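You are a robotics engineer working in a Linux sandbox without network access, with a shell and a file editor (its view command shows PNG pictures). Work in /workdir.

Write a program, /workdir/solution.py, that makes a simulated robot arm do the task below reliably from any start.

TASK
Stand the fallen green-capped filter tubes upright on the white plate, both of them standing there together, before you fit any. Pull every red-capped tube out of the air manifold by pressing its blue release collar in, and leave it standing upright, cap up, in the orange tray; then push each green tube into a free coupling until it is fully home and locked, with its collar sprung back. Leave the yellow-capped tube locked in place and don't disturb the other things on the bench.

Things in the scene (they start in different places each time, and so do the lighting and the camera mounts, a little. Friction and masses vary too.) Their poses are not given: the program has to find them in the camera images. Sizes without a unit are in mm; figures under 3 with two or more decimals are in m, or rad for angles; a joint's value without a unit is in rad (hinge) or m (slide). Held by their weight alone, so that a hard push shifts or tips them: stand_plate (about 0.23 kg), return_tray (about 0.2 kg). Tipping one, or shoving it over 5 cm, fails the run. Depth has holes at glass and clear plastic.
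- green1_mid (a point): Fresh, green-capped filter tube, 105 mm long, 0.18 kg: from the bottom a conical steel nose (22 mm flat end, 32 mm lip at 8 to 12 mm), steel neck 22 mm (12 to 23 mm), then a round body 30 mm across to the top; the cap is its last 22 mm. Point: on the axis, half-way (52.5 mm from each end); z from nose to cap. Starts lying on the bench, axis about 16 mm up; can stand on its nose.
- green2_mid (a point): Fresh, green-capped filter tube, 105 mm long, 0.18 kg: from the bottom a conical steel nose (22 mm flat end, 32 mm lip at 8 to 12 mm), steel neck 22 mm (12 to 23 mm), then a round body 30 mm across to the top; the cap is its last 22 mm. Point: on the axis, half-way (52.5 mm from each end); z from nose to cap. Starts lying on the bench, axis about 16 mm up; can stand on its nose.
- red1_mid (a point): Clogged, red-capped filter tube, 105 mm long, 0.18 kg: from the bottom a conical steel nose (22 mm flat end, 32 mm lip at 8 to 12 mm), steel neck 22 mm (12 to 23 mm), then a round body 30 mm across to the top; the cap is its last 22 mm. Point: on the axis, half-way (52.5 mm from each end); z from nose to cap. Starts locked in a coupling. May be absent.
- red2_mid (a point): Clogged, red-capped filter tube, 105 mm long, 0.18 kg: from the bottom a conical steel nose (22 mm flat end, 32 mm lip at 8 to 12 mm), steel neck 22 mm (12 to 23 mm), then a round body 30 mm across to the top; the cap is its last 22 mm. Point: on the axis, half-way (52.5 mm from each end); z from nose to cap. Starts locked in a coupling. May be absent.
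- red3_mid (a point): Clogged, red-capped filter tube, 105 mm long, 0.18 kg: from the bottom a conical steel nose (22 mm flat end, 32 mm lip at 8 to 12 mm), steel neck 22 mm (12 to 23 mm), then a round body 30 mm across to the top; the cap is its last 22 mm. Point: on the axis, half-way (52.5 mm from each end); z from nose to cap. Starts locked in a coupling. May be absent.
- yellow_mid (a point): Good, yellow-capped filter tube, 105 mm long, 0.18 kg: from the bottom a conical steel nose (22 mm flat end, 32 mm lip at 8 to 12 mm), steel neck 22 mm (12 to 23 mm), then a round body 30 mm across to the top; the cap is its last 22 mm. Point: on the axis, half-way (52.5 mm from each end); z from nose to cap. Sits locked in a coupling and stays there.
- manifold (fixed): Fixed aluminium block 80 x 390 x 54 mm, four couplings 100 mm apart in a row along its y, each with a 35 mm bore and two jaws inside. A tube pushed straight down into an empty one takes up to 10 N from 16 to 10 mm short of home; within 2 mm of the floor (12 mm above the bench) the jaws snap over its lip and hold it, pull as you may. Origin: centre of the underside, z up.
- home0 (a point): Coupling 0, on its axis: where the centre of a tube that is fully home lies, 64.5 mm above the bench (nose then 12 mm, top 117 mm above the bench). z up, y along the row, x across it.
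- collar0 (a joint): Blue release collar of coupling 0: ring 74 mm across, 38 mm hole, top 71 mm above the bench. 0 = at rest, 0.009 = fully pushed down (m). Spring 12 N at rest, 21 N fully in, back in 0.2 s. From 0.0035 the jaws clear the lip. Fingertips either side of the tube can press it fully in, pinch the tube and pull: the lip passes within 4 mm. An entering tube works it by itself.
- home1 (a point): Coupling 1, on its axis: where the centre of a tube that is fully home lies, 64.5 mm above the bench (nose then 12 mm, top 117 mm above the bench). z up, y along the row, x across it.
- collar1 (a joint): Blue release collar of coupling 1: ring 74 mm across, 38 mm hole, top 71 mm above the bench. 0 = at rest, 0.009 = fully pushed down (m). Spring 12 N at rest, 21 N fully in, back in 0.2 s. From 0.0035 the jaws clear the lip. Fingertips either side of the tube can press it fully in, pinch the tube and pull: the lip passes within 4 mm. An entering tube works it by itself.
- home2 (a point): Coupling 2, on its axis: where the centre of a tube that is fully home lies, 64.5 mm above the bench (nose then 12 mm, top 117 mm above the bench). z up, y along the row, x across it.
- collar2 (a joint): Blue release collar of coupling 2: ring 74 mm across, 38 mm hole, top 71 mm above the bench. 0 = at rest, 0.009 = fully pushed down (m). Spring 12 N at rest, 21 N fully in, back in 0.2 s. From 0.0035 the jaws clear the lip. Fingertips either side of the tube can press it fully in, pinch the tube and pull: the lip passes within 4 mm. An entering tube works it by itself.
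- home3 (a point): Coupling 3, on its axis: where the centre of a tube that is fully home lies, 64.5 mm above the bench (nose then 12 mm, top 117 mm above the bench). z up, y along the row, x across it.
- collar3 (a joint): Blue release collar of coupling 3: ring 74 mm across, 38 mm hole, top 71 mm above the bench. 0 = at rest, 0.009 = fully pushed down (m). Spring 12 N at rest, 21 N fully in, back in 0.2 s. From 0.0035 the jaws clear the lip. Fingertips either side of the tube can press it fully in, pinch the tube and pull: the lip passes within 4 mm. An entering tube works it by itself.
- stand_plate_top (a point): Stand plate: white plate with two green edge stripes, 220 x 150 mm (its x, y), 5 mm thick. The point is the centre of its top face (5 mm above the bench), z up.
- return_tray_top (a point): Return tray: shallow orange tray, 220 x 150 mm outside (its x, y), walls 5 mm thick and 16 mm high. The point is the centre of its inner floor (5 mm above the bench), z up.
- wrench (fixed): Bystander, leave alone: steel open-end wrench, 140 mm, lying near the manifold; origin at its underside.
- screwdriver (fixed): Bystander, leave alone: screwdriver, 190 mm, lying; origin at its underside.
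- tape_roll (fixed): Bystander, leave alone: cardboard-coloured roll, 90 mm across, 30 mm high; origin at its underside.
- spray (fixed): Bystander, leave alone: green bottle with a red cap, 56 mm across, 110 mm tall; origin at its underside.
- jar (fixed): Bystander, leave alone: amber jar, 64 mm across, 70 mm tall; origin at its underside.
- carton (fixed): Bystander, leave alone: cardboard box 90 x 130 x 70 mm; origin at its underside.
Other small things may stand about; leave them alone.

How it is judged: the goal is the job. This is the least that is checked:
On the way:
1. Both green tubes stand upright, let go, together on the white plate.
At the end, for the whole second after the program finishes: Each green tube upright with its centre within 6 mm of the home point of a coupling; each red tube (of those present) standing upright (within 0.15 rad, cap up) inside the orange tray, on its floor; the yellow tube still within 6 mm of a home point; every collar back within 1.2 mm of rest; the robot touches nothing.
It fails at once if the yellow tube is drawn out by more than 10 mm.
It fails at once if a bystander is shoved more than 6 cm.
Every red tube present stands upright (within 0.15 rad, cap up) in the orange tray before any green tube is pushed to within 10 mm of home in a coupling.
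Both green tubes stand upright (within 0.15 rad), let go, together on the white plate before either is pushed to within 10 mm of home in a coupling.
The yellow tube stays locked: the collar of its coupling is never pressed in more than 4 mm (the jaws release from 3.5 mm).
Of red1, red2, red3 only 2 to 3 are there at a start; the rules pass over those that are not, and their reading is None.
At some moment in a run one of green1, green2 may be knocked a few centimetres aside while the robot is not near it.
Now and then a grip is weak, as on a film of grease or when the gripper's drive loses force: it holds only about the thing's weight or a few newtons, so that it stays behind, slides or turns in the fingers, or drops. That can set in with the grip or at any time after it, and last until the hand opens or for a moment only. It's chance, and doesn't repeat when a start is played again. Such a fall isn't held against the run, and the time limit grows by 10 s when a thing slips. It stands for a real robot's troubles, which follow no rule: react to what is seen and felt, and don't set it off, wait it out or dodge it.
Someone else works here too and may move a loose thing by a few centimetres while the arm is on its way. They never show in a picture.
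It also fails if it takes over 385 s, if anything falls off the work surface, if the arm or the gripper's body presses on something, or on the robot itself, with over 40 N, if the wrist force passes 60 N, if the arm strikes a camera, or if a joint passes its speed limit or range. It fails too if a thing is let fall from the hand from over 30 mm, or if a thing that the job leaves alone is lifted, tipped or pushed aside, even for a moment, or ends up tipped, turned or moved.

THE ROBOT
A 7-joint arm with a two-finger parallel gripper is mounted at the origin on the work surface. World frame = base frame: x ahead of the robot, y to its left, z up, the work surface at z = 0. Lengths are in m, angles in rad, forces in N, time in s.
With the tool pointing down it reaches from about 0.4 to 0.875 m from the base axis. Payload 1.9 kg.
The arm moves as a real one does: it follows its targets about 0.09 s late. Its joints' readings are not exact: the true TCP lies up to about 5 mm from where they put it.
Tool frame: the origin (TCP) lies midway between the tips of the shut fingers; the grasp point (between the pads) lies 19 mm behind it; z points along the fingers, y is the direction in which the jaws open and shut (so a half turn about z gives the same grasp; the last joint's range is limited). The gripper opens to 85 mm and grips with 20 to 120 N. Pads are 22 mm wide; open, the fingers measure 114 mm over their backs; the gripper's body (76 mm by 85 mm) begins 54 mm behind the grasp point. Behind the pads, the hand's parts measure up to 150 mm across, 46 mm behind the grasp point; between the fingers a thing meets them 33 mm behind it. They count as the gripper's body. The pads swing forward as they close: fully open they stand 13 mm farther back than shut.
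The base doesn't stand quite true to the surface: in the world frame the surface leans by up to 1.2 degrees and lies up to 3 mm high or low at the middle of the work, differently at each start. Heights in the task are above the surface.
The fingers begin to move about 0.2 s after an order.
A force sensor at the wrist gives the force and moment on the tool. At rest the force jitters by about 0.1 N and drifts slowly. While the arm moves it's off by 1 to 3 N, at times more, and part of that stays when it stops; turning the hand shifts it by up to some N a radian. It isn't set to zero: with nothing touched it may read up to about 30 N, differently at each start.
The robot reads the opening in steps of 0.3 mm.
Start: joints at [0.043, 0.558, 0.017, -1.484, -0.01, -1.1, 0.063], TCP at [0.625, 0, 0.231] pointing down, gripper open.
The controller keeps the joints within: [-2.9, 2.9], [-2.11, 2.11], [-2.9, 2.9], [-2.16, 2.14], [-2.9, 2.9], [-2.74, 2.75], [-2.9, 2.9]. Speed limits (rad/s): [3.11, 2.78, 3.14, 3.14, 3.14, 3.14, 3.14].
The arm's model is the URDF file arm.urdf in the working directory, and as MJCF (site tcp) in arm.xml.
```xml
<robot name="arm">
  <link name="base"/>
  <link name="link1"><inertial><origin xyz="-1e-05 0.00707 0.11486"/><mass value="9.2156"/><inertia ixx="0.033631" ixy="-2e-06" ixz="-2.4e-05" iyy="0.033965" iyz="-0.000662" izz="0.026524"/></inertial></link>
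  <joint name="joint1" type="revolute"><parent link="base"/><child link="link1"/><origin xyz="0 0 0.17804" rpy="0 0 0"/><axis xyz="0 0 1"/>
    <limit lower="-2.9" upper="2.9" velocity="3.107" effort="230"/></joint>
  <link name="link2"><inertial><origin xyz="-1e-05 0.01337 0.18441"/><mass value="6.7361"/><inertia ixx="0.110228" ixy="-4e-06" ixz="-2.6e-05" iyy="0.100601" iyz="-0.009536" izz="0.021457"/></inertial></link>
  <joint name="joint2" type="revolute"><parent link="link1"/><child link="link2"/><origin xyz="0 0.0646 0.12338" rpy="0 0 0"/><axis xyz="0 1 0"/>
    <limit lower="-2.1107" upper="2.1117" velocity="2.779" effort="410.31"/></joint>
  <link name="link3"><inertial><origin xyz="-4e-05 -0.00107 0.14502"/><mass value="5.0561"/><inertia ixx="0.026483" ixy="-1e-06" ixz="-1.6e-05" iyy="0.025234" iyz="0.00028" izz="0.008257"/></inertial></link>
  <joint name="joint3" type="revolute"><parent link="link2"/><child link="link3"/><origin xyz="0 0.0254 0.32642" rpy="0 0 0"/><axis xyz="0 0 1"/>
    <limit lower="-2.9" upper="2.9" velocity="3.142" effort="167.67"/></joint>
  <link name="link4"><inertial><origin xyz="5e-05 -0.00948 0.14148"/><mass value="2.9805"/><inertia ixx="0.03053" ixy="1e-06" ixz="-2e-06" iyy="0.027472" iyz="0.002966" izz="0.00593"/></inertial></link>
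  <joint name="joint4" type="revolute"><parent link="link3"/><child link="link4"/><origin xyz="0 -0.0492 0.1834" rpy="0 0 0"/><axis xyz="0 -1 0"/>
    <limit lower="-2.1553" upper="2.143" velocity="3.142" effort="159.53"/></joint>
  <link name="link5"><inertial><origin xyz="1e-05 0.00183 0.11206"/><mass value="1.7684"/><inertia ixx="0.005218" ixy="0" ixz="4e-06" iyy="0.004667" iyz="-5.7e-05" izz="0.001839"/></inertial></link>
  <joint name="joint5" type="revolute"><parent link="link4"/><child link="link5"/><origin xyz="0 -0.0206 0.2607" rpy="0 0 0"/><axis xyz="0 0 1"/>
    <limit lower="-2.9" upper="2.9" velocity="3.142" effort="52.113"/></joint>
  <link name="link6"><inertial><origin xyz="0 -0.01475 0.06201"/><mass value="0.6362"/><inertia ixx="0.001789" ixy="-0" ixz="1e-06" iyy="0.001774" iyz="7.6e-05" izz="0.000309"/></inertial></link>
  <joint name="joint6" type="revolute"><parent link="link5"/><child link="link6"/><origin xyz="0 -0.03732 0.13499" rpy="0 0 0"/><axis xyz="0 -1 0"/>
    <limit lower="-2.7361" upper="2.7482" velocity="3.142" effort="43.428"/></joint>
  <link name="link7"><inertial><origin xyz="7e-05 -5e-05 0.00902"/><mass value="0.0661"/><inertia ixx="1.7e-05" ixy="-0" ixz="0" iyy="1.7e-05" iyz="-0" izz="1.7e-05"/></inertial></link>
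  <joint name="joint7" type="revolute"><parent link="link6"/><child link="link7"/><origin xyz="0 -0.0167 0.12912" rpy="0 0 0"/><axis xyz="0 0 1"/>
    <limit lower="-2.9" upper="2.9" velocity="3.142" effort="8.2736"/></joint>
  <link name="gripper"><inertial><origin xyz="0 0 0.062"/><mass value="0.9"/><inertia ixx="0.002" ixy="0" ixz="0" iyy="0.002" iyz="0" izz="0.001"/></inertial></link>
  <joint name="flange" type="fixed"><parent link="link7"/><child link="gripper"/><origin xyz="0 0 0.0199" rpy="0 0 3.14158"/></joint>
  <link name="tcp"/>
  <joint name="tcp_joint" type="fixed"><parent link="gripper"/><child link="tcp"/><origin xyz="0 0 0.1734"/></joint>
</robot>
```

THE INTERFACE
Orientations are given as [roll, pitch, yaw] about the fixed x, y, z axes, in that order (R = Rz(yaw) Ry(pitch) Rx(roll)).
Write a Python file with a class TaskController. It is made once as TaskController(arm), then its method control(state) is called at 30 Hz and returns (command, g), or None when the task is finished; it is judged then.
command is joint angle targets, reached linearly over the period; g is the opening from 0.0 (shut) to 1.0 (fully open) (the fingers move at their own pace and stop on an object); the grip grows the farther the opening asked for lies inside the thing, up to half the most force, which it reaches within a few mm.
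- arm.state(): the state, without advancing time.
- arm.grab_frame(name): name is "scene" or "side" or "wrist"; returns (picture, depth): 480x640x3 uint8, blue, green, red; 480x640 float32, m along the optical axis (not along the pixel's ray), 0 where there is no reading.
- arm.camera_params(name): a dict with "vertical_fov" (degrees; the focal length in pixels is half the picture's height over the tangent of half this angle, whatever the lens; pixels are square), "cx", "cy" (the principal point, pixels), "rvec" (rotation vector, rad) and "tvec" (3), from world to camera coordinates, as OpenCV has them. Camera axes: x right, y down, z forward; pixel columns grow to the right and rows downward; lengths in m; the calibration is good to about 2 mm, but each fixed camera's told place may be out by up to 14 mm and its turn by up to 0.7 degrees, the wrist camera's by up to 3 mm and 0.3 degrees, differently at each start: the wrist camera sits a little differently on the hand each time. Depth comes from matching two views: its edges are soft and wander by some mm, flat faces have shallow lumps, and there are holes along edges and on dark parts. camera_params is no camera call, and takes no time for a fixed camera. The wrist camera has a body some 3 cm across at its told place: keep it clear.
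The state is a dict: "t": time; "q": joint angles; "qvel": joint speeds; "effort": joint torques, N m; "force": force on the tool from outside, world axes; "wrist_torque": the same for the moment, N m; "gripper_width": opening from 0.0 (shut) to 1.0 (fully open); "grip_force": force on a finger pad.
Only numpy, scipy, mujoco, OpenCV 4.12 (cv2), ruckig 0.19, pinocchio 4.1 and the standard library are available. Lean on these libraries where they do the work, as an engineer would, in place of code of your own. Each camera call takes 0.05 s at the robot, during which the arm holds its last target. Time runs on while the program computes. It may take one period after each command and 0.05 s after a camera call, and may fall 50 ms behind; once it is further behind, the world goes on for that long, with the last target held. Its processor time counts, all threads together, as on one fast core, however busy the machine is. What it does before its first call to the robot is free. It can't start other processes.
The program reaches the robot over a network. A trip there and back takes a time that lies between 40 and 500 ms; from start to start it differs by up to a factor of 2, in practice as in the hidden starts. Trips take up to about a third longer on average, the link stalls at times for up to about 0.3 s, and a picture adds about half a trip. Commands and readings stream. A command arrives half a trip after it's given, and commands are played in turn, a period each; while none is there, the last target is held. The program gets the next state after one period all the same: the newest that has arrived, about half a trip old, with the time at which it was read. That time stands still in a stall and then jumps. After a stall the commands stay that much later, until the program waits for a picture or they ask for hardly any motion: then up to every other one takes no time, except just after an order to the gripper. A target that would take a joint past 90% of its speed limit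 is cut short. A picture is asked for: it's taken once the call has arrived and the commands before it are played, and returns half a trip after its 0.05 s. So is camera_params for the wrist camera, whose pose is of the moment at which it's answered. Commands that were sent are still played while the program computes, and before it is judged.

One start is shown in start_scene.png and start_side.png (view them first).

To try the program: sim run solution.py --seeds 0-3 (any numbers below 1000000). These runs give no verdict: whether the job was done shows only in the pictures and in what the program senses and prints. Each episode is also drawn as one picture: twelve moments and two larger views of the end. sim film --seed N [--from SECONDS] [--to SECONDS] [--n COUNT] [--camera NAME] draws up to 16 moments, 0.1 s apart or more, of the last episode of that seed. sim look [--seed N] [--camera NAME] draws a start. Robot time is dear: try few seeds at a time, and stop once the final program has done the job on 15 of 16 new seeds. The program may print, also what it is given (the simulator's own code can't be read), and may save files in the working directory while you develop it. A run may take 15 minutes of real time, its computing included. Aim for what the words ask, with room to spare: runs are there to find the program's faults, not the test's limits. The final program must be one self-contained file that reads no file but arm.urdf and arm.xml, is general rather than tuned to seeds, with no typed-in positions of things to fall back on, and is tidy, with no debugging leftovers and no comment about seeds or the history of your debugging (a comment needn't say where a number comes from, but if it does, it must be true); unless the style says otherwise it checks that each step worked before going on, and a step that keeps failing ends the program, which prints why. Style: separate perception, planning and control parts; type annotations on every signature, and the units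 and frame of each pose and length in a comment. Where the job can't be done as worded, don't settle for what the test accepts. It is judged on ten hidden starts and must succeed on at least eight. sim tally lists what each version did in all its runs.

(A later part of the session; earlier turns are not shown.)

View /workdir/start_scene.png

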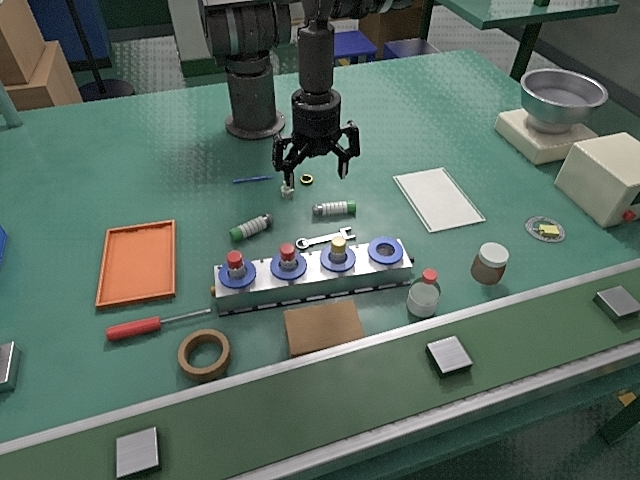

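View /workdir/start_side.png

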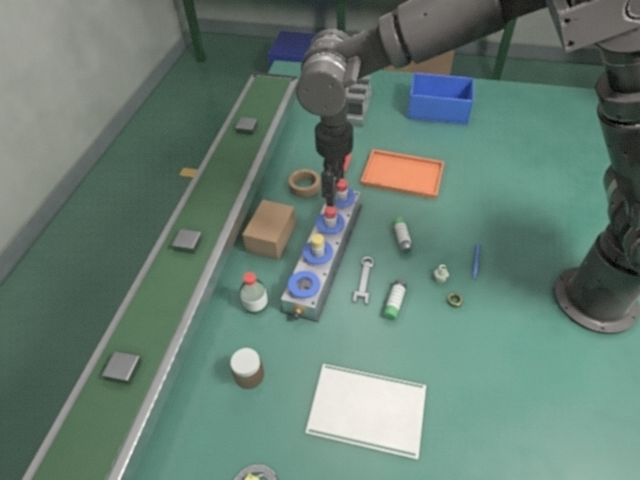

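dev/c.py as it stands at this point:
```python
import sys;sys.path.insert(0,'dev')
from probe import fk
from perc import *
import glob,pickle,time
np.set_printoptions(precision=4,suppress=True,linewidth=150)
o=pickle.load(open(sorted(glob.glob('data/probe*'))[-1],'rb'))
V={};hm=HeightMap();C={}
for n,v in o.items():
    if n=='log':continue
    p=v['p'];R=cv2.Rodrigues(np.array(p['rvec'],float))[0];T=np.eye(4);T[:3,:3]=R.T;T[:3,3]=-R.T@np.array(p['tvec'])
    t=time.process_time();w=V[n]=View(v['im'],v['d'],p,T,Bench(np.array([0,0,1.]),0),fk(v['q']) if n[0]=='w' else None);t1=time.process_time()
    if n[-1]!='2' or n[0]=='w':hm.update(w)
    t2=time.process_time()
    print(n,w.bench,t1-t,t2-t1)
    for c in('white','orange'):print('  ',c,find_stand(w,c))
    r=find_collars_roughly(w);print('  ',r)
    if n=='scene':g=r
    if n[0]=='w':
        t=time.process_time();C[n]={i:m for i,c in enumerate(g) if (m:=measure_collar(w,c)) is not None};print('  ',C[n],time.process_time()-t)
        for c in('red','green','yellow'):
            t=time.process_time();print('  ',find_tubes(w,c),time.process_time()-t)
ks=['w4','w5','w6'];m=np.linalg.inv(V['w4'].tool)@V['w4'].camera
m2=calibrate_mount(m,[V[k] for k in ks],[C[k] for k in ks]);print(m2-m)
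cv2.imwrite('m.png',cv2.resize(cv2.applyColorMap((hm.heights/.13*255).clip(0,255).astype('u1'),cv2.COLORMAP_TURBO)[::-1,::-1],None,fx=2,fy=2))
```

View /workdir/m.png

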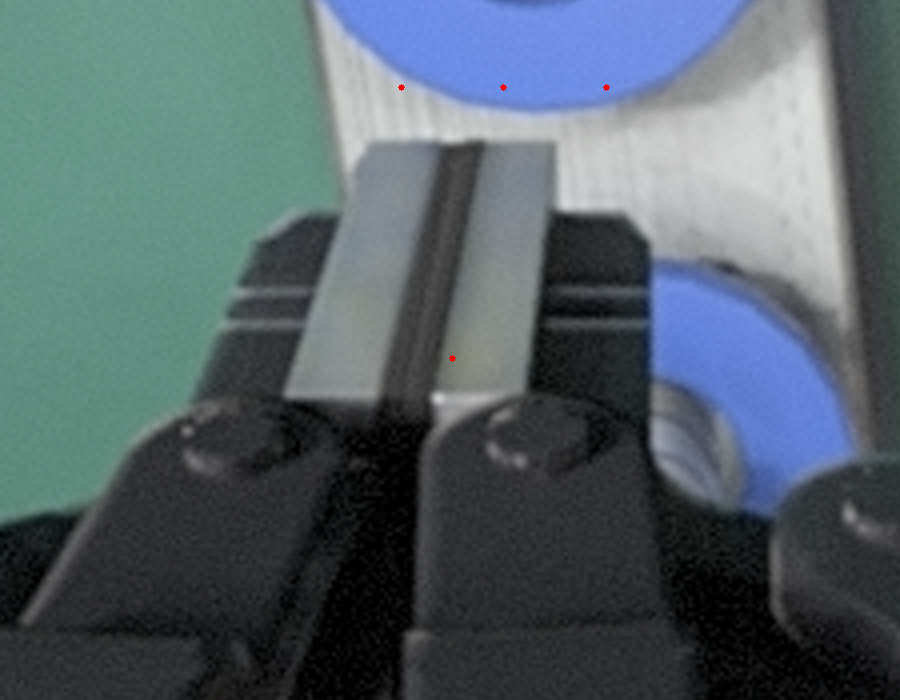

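```bash
cd /workdir; sed -i "s/if n=='scene':g=r/if n=='side':g=r/" dev/c.py; cat >> dev/c.py <<'E'
w=V['scene'];a=w.picture.copy();a[collar_mask(w)]=(0,0,255);a[w.mask('white')&(w.heights>.002)&(w.heights<.022)]=(255,0,255)
cv2.imwrite('m2.png',cv2.resize(a,None,fx=2,fy=2))
E
OMP_NUM_THREADS=1 OPENBLAS_NUM_THREADS=1 python3 dev/c.py | grep -v None
```

View /workdir/m.png

View /workdir/m2.png

```text
scene Bench(up=array([ 0.0141, -0.0052,  0.9999]), offset=0.0025811342454779727) 0.032421326999999944 0.03182025700000002
   orange Stand(centre=array([ 0.5074, -0.3493, -0.0014]), along=array([ 0.9999,  0.0071, -0.014 ]), sideways=array([-0.007 ,  1.    ,  0.0053]))
side Bench(up=array([0.0219, 0.0034, 0.9998]), offset=0.013938772613921034) 0.027807024000000014 0.015103826999999903
   white Stand(centre=array([0.4814, 0.3471, 0.0072]), along=array([ 0.9996,  0.02  , -0.022 ]), sideways=array([-0.0201,  0.9998, -0.0029]))
   orange Stand(centre=array([ 0.501 , -0.3466,  0.0091]), along=array([ 0.9997,  0.0074, -0.0219]), sideways=array([-0.0075,  1.    , -0.0032]))
   [array([ 0.6767, -0.1246,  0.0705]), array([ 0.6675, -0.0256,  0.0704]), array([0.6579, 0.0736, 0.0703]), array([0.648 , 0.1756, 0.0702])]
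wrist Bench(up=array([0.01  , 0.0029, 0.9999]), offset=0.009036586712494833) 0.016827590999999975 0.04869309600000005
   [array([ 0.6851, -0.118 ,  0.0735]), array([ 0.6728, -0.0174,  0.0734]), array([0.6603, 0.0835, 0.0732]), array([0.6469, 0.1744, 0.0731])]
   {0: array([ 0.6844, -0.1161,  0.0731]), 1: array([ 0.6727, -0.0171,  0.073 ]), 2: array([0.6603, 0.0821, 0.0729])} 0.30797564499999996
   [Tube(colour='red', centre=array([ 0.6843, -0.118 ,  0.0666]), axis=array([0.01  , 0.0029, 0.9999]))] 0.0073414069999999665
   [Tube(colour='green', centre=array([0.4765, 0.1209, 0.0192]), axis=array([-0.4008, -0.916 , -0.0156]))] 0.1175995139999999
   [Tube(colour='yellow', centre=array([0.66  , 0.0832, 0.0663]), axis=array([0.01  , 0.0029, 0.9999]))] 0.008034899999999956
w0 Bench(up=array([0.0091, 0.0042, 0.9999]), offset=0.010208590283034632) 0.017795041000000067 0.032987608
   [array([ 0.6798, -0.1167,  0.0755]), array([ 0.6732, -0.0171,  0.0751]), array([0.6618, 0.0827, 0.0748]), array([0.6508, 0.1835, 0.0745])]
   {1: array([ 0.6735, -0.0174,  0.0747]), 2: array([0.6612, 0.0816, 0.0746]), 3: array([0.649 , 0.181 , 0.0742])} 0.209637222
   [Tube(colour='red', centre=array([0.6497, 0.1828, 0.0678]), axis=array([0.0091, 0.0042, 0.9999]))] 0.006776485999999915
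   [Tube(colour='green', centre=array([0.4772, 0.1202, 0.0206]), axis=array([-0.4015, -0.9158, -0.0044])), Tube(colour='green', centre=array([ 0.4609, -0.1001,  0.0208]), axis=array([-0.4024,  0.9153, -0.0175]))] 0.09311548899999988
   [] 0.0031964449999999367
w1 Bench(up=array([ 0.0098, -0.0017,  1.    ]), offset=0.009372180288590387) 0.016819528000000084 0.02863740300000006
   white Stand(centre=array([0.4857, 0.3575, 0.0102]), along=array([ 0.9998,  0.0197, -0.0098]), sideways=array([-0.0197,  0.9998,  0.0019]))
   {} 0.04420838100000002
   [] 0.0031187619999999416
   [Tube(colour='green', centre=array([0.4777, 0.1206, 0.0197]), axis=array([-0.4175, -0.9085, -0.0176]))] 0.060420751000000106
   [] 0.0035623460000000495
scene2 Bench(up=array([ 0.0141, -0.0052,  0.9999]), offset=0.0026115663455791227) 0.013473006999999981 8.180000000024279e-06
   orange Stand(centre=array([ 0.5056, -0.349 , -0.0013]), along=array([ 0.9999,  0.0022, -0.0141]), sideways=array([-0.0021,  1.    ,  0.0053]))
side2 Bench(up=array([0.0222, 0.0033, 0.9997]), offset=0.014108379925263221) 0.01623492000000004 6.179999999966768e-06
   white Stand(centre=array([0.4816, 0.3462, 0.0073]), along=array([ 0.9995,  0.0218, -0.0222]), sideways=array([-0.0219,  0.9998, -0.0029]))
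   [array([ 0.675 , -0.1261,  0.0706]), array([ 0.6715, -0.0237,  0.0703]), array([0.6581, 0.0747, 0.0703]), array([0.6476, 0.1743, 0.0702])]
w2 Bench(up=array([0.0134, 0.0082, 0.9999]), offset=0.009560275646697642) 0.02167331699999986 0.04166070799999999
   orange Stand(centre=array([ 0.5064, -0.3469,  0.0106]), along=array([ 0.9997,  0.0214, -0.0135]), sideways=array([-0.0215,  0.9997, -0.0079]))
   {} 0.0398963590000001
   [] 0.00240340200000011
   [] 0.004297235999999982
   [] 0.002310460999999986
w3 Bench(up=array([0.0104, 0.0034, 0.9999]), offset=0.010184768529020746) 0.01953922100000005 0.034674440000000084
   {} 0.0419345980000001
   [] 0.0027796319999997543
   [Tube(colour='green', centre=array([0.4765, 0.1238, 0.0202]), axis=array([-0.4128, -0.9107, -0.0114])), Tube(colour='green', centre=array([ 0.4595, -0.099 ,  0.0209]), axis=array([-0.4159,  0.9093, -0.0142]))] 0.09205126400000019
   [] 0.003739804000000291
w4 Bench(up=array([0.0104, 0.0031, 0.9999]), offset=0.008921835738345783) 0.016053378000000063 0.024660288000000197
   [array([ 0.6841, -0.1183,  0.0732]), array([ 0.6725, -0.0176,  0.073 ]), array([0.6603, 0.0837, 0.0728]), array([0.6458, 0.1679, 0.0727])]
   {0: array([ 0.6842, -0.1163,  0.0728]), 1: array([ 0.6725, -0.0172,  0.0726]), 2: array([0.6602, 0.082 , 0.0725])} 0.29497079999999976
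   [Tube(colour='red', centre=array([ 0.6839, -0.1182,  0.0662]), axis=array([0.0104, 0.0031, 0.9999]))] 0.00872603999999999
   [] 0.03713901099999983
   [Tube(colour='yellow', centre=array([0.6598, 0.0831, 0.066 ]), axis=array([0.0104, 0.0031, 0.9999]))] 0.0077910499999997995
w5 Bench(up=array([0.0076, 0.0037, 1.    ]), offset=0.00725968584666733) 0.019588630999999967 0.03480824100000035
   {1: array([ 0.672, -0.022,  0.073]), 2: array([0.6602, 0.0771, 0.0726])} 0.18148317999999986
   [] 0.0026994620000002634
   [] 0.003292598999999896
   [Tube(colour='yellow', centre=array([0.6603, 0.077 , 0.0661]), axis=array([0.0076, 0.0037, 1.    ]))] 0.008082320000000198
w6 Bench(up=array([0.0097, 0.0023, 1.    ]), offset=0.007986444893368829) 0.019851791999999868 0.0387544150000001
   [array([ 0.6896, -0.108 ,  0.0726]), array([ 0.6778, -0.0175,  0.0725]), array([0.6652, 0.0824, 0.0723]), array([0.6527, 0.1799, 0.0722])]
   {1: array([ 0.6766, -0.0191,  0.0722]), 2: array([0.6644, 0.0807, 0.0721]), 3: array([0.6519, 0.181 , 0.0718])} 0.24832786699999998
   [] 0.002906445999999896
   [Tube(colour='green', centre=array([0.4815, 0.1201, 0.0181]), axis=array([-0.4234, -0.906 ,  0.    ]))] 0.047814556000000064
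   [Tube(colour='yellow', centre=array([0.6647, 0.0825, 0.0655]), axis=array([0.0097, 0.0023, 1.    ]))] 0.008647201000000049
[[-0.0108 -0.0002  0.0008  0.0013]
 [-0.0001 -0.0101 -0.0038  0.0033]
 [ 0.0007  0.0007  0.0002 -0.    ]
 [ 0.      0.      0.      0.    ]]
```

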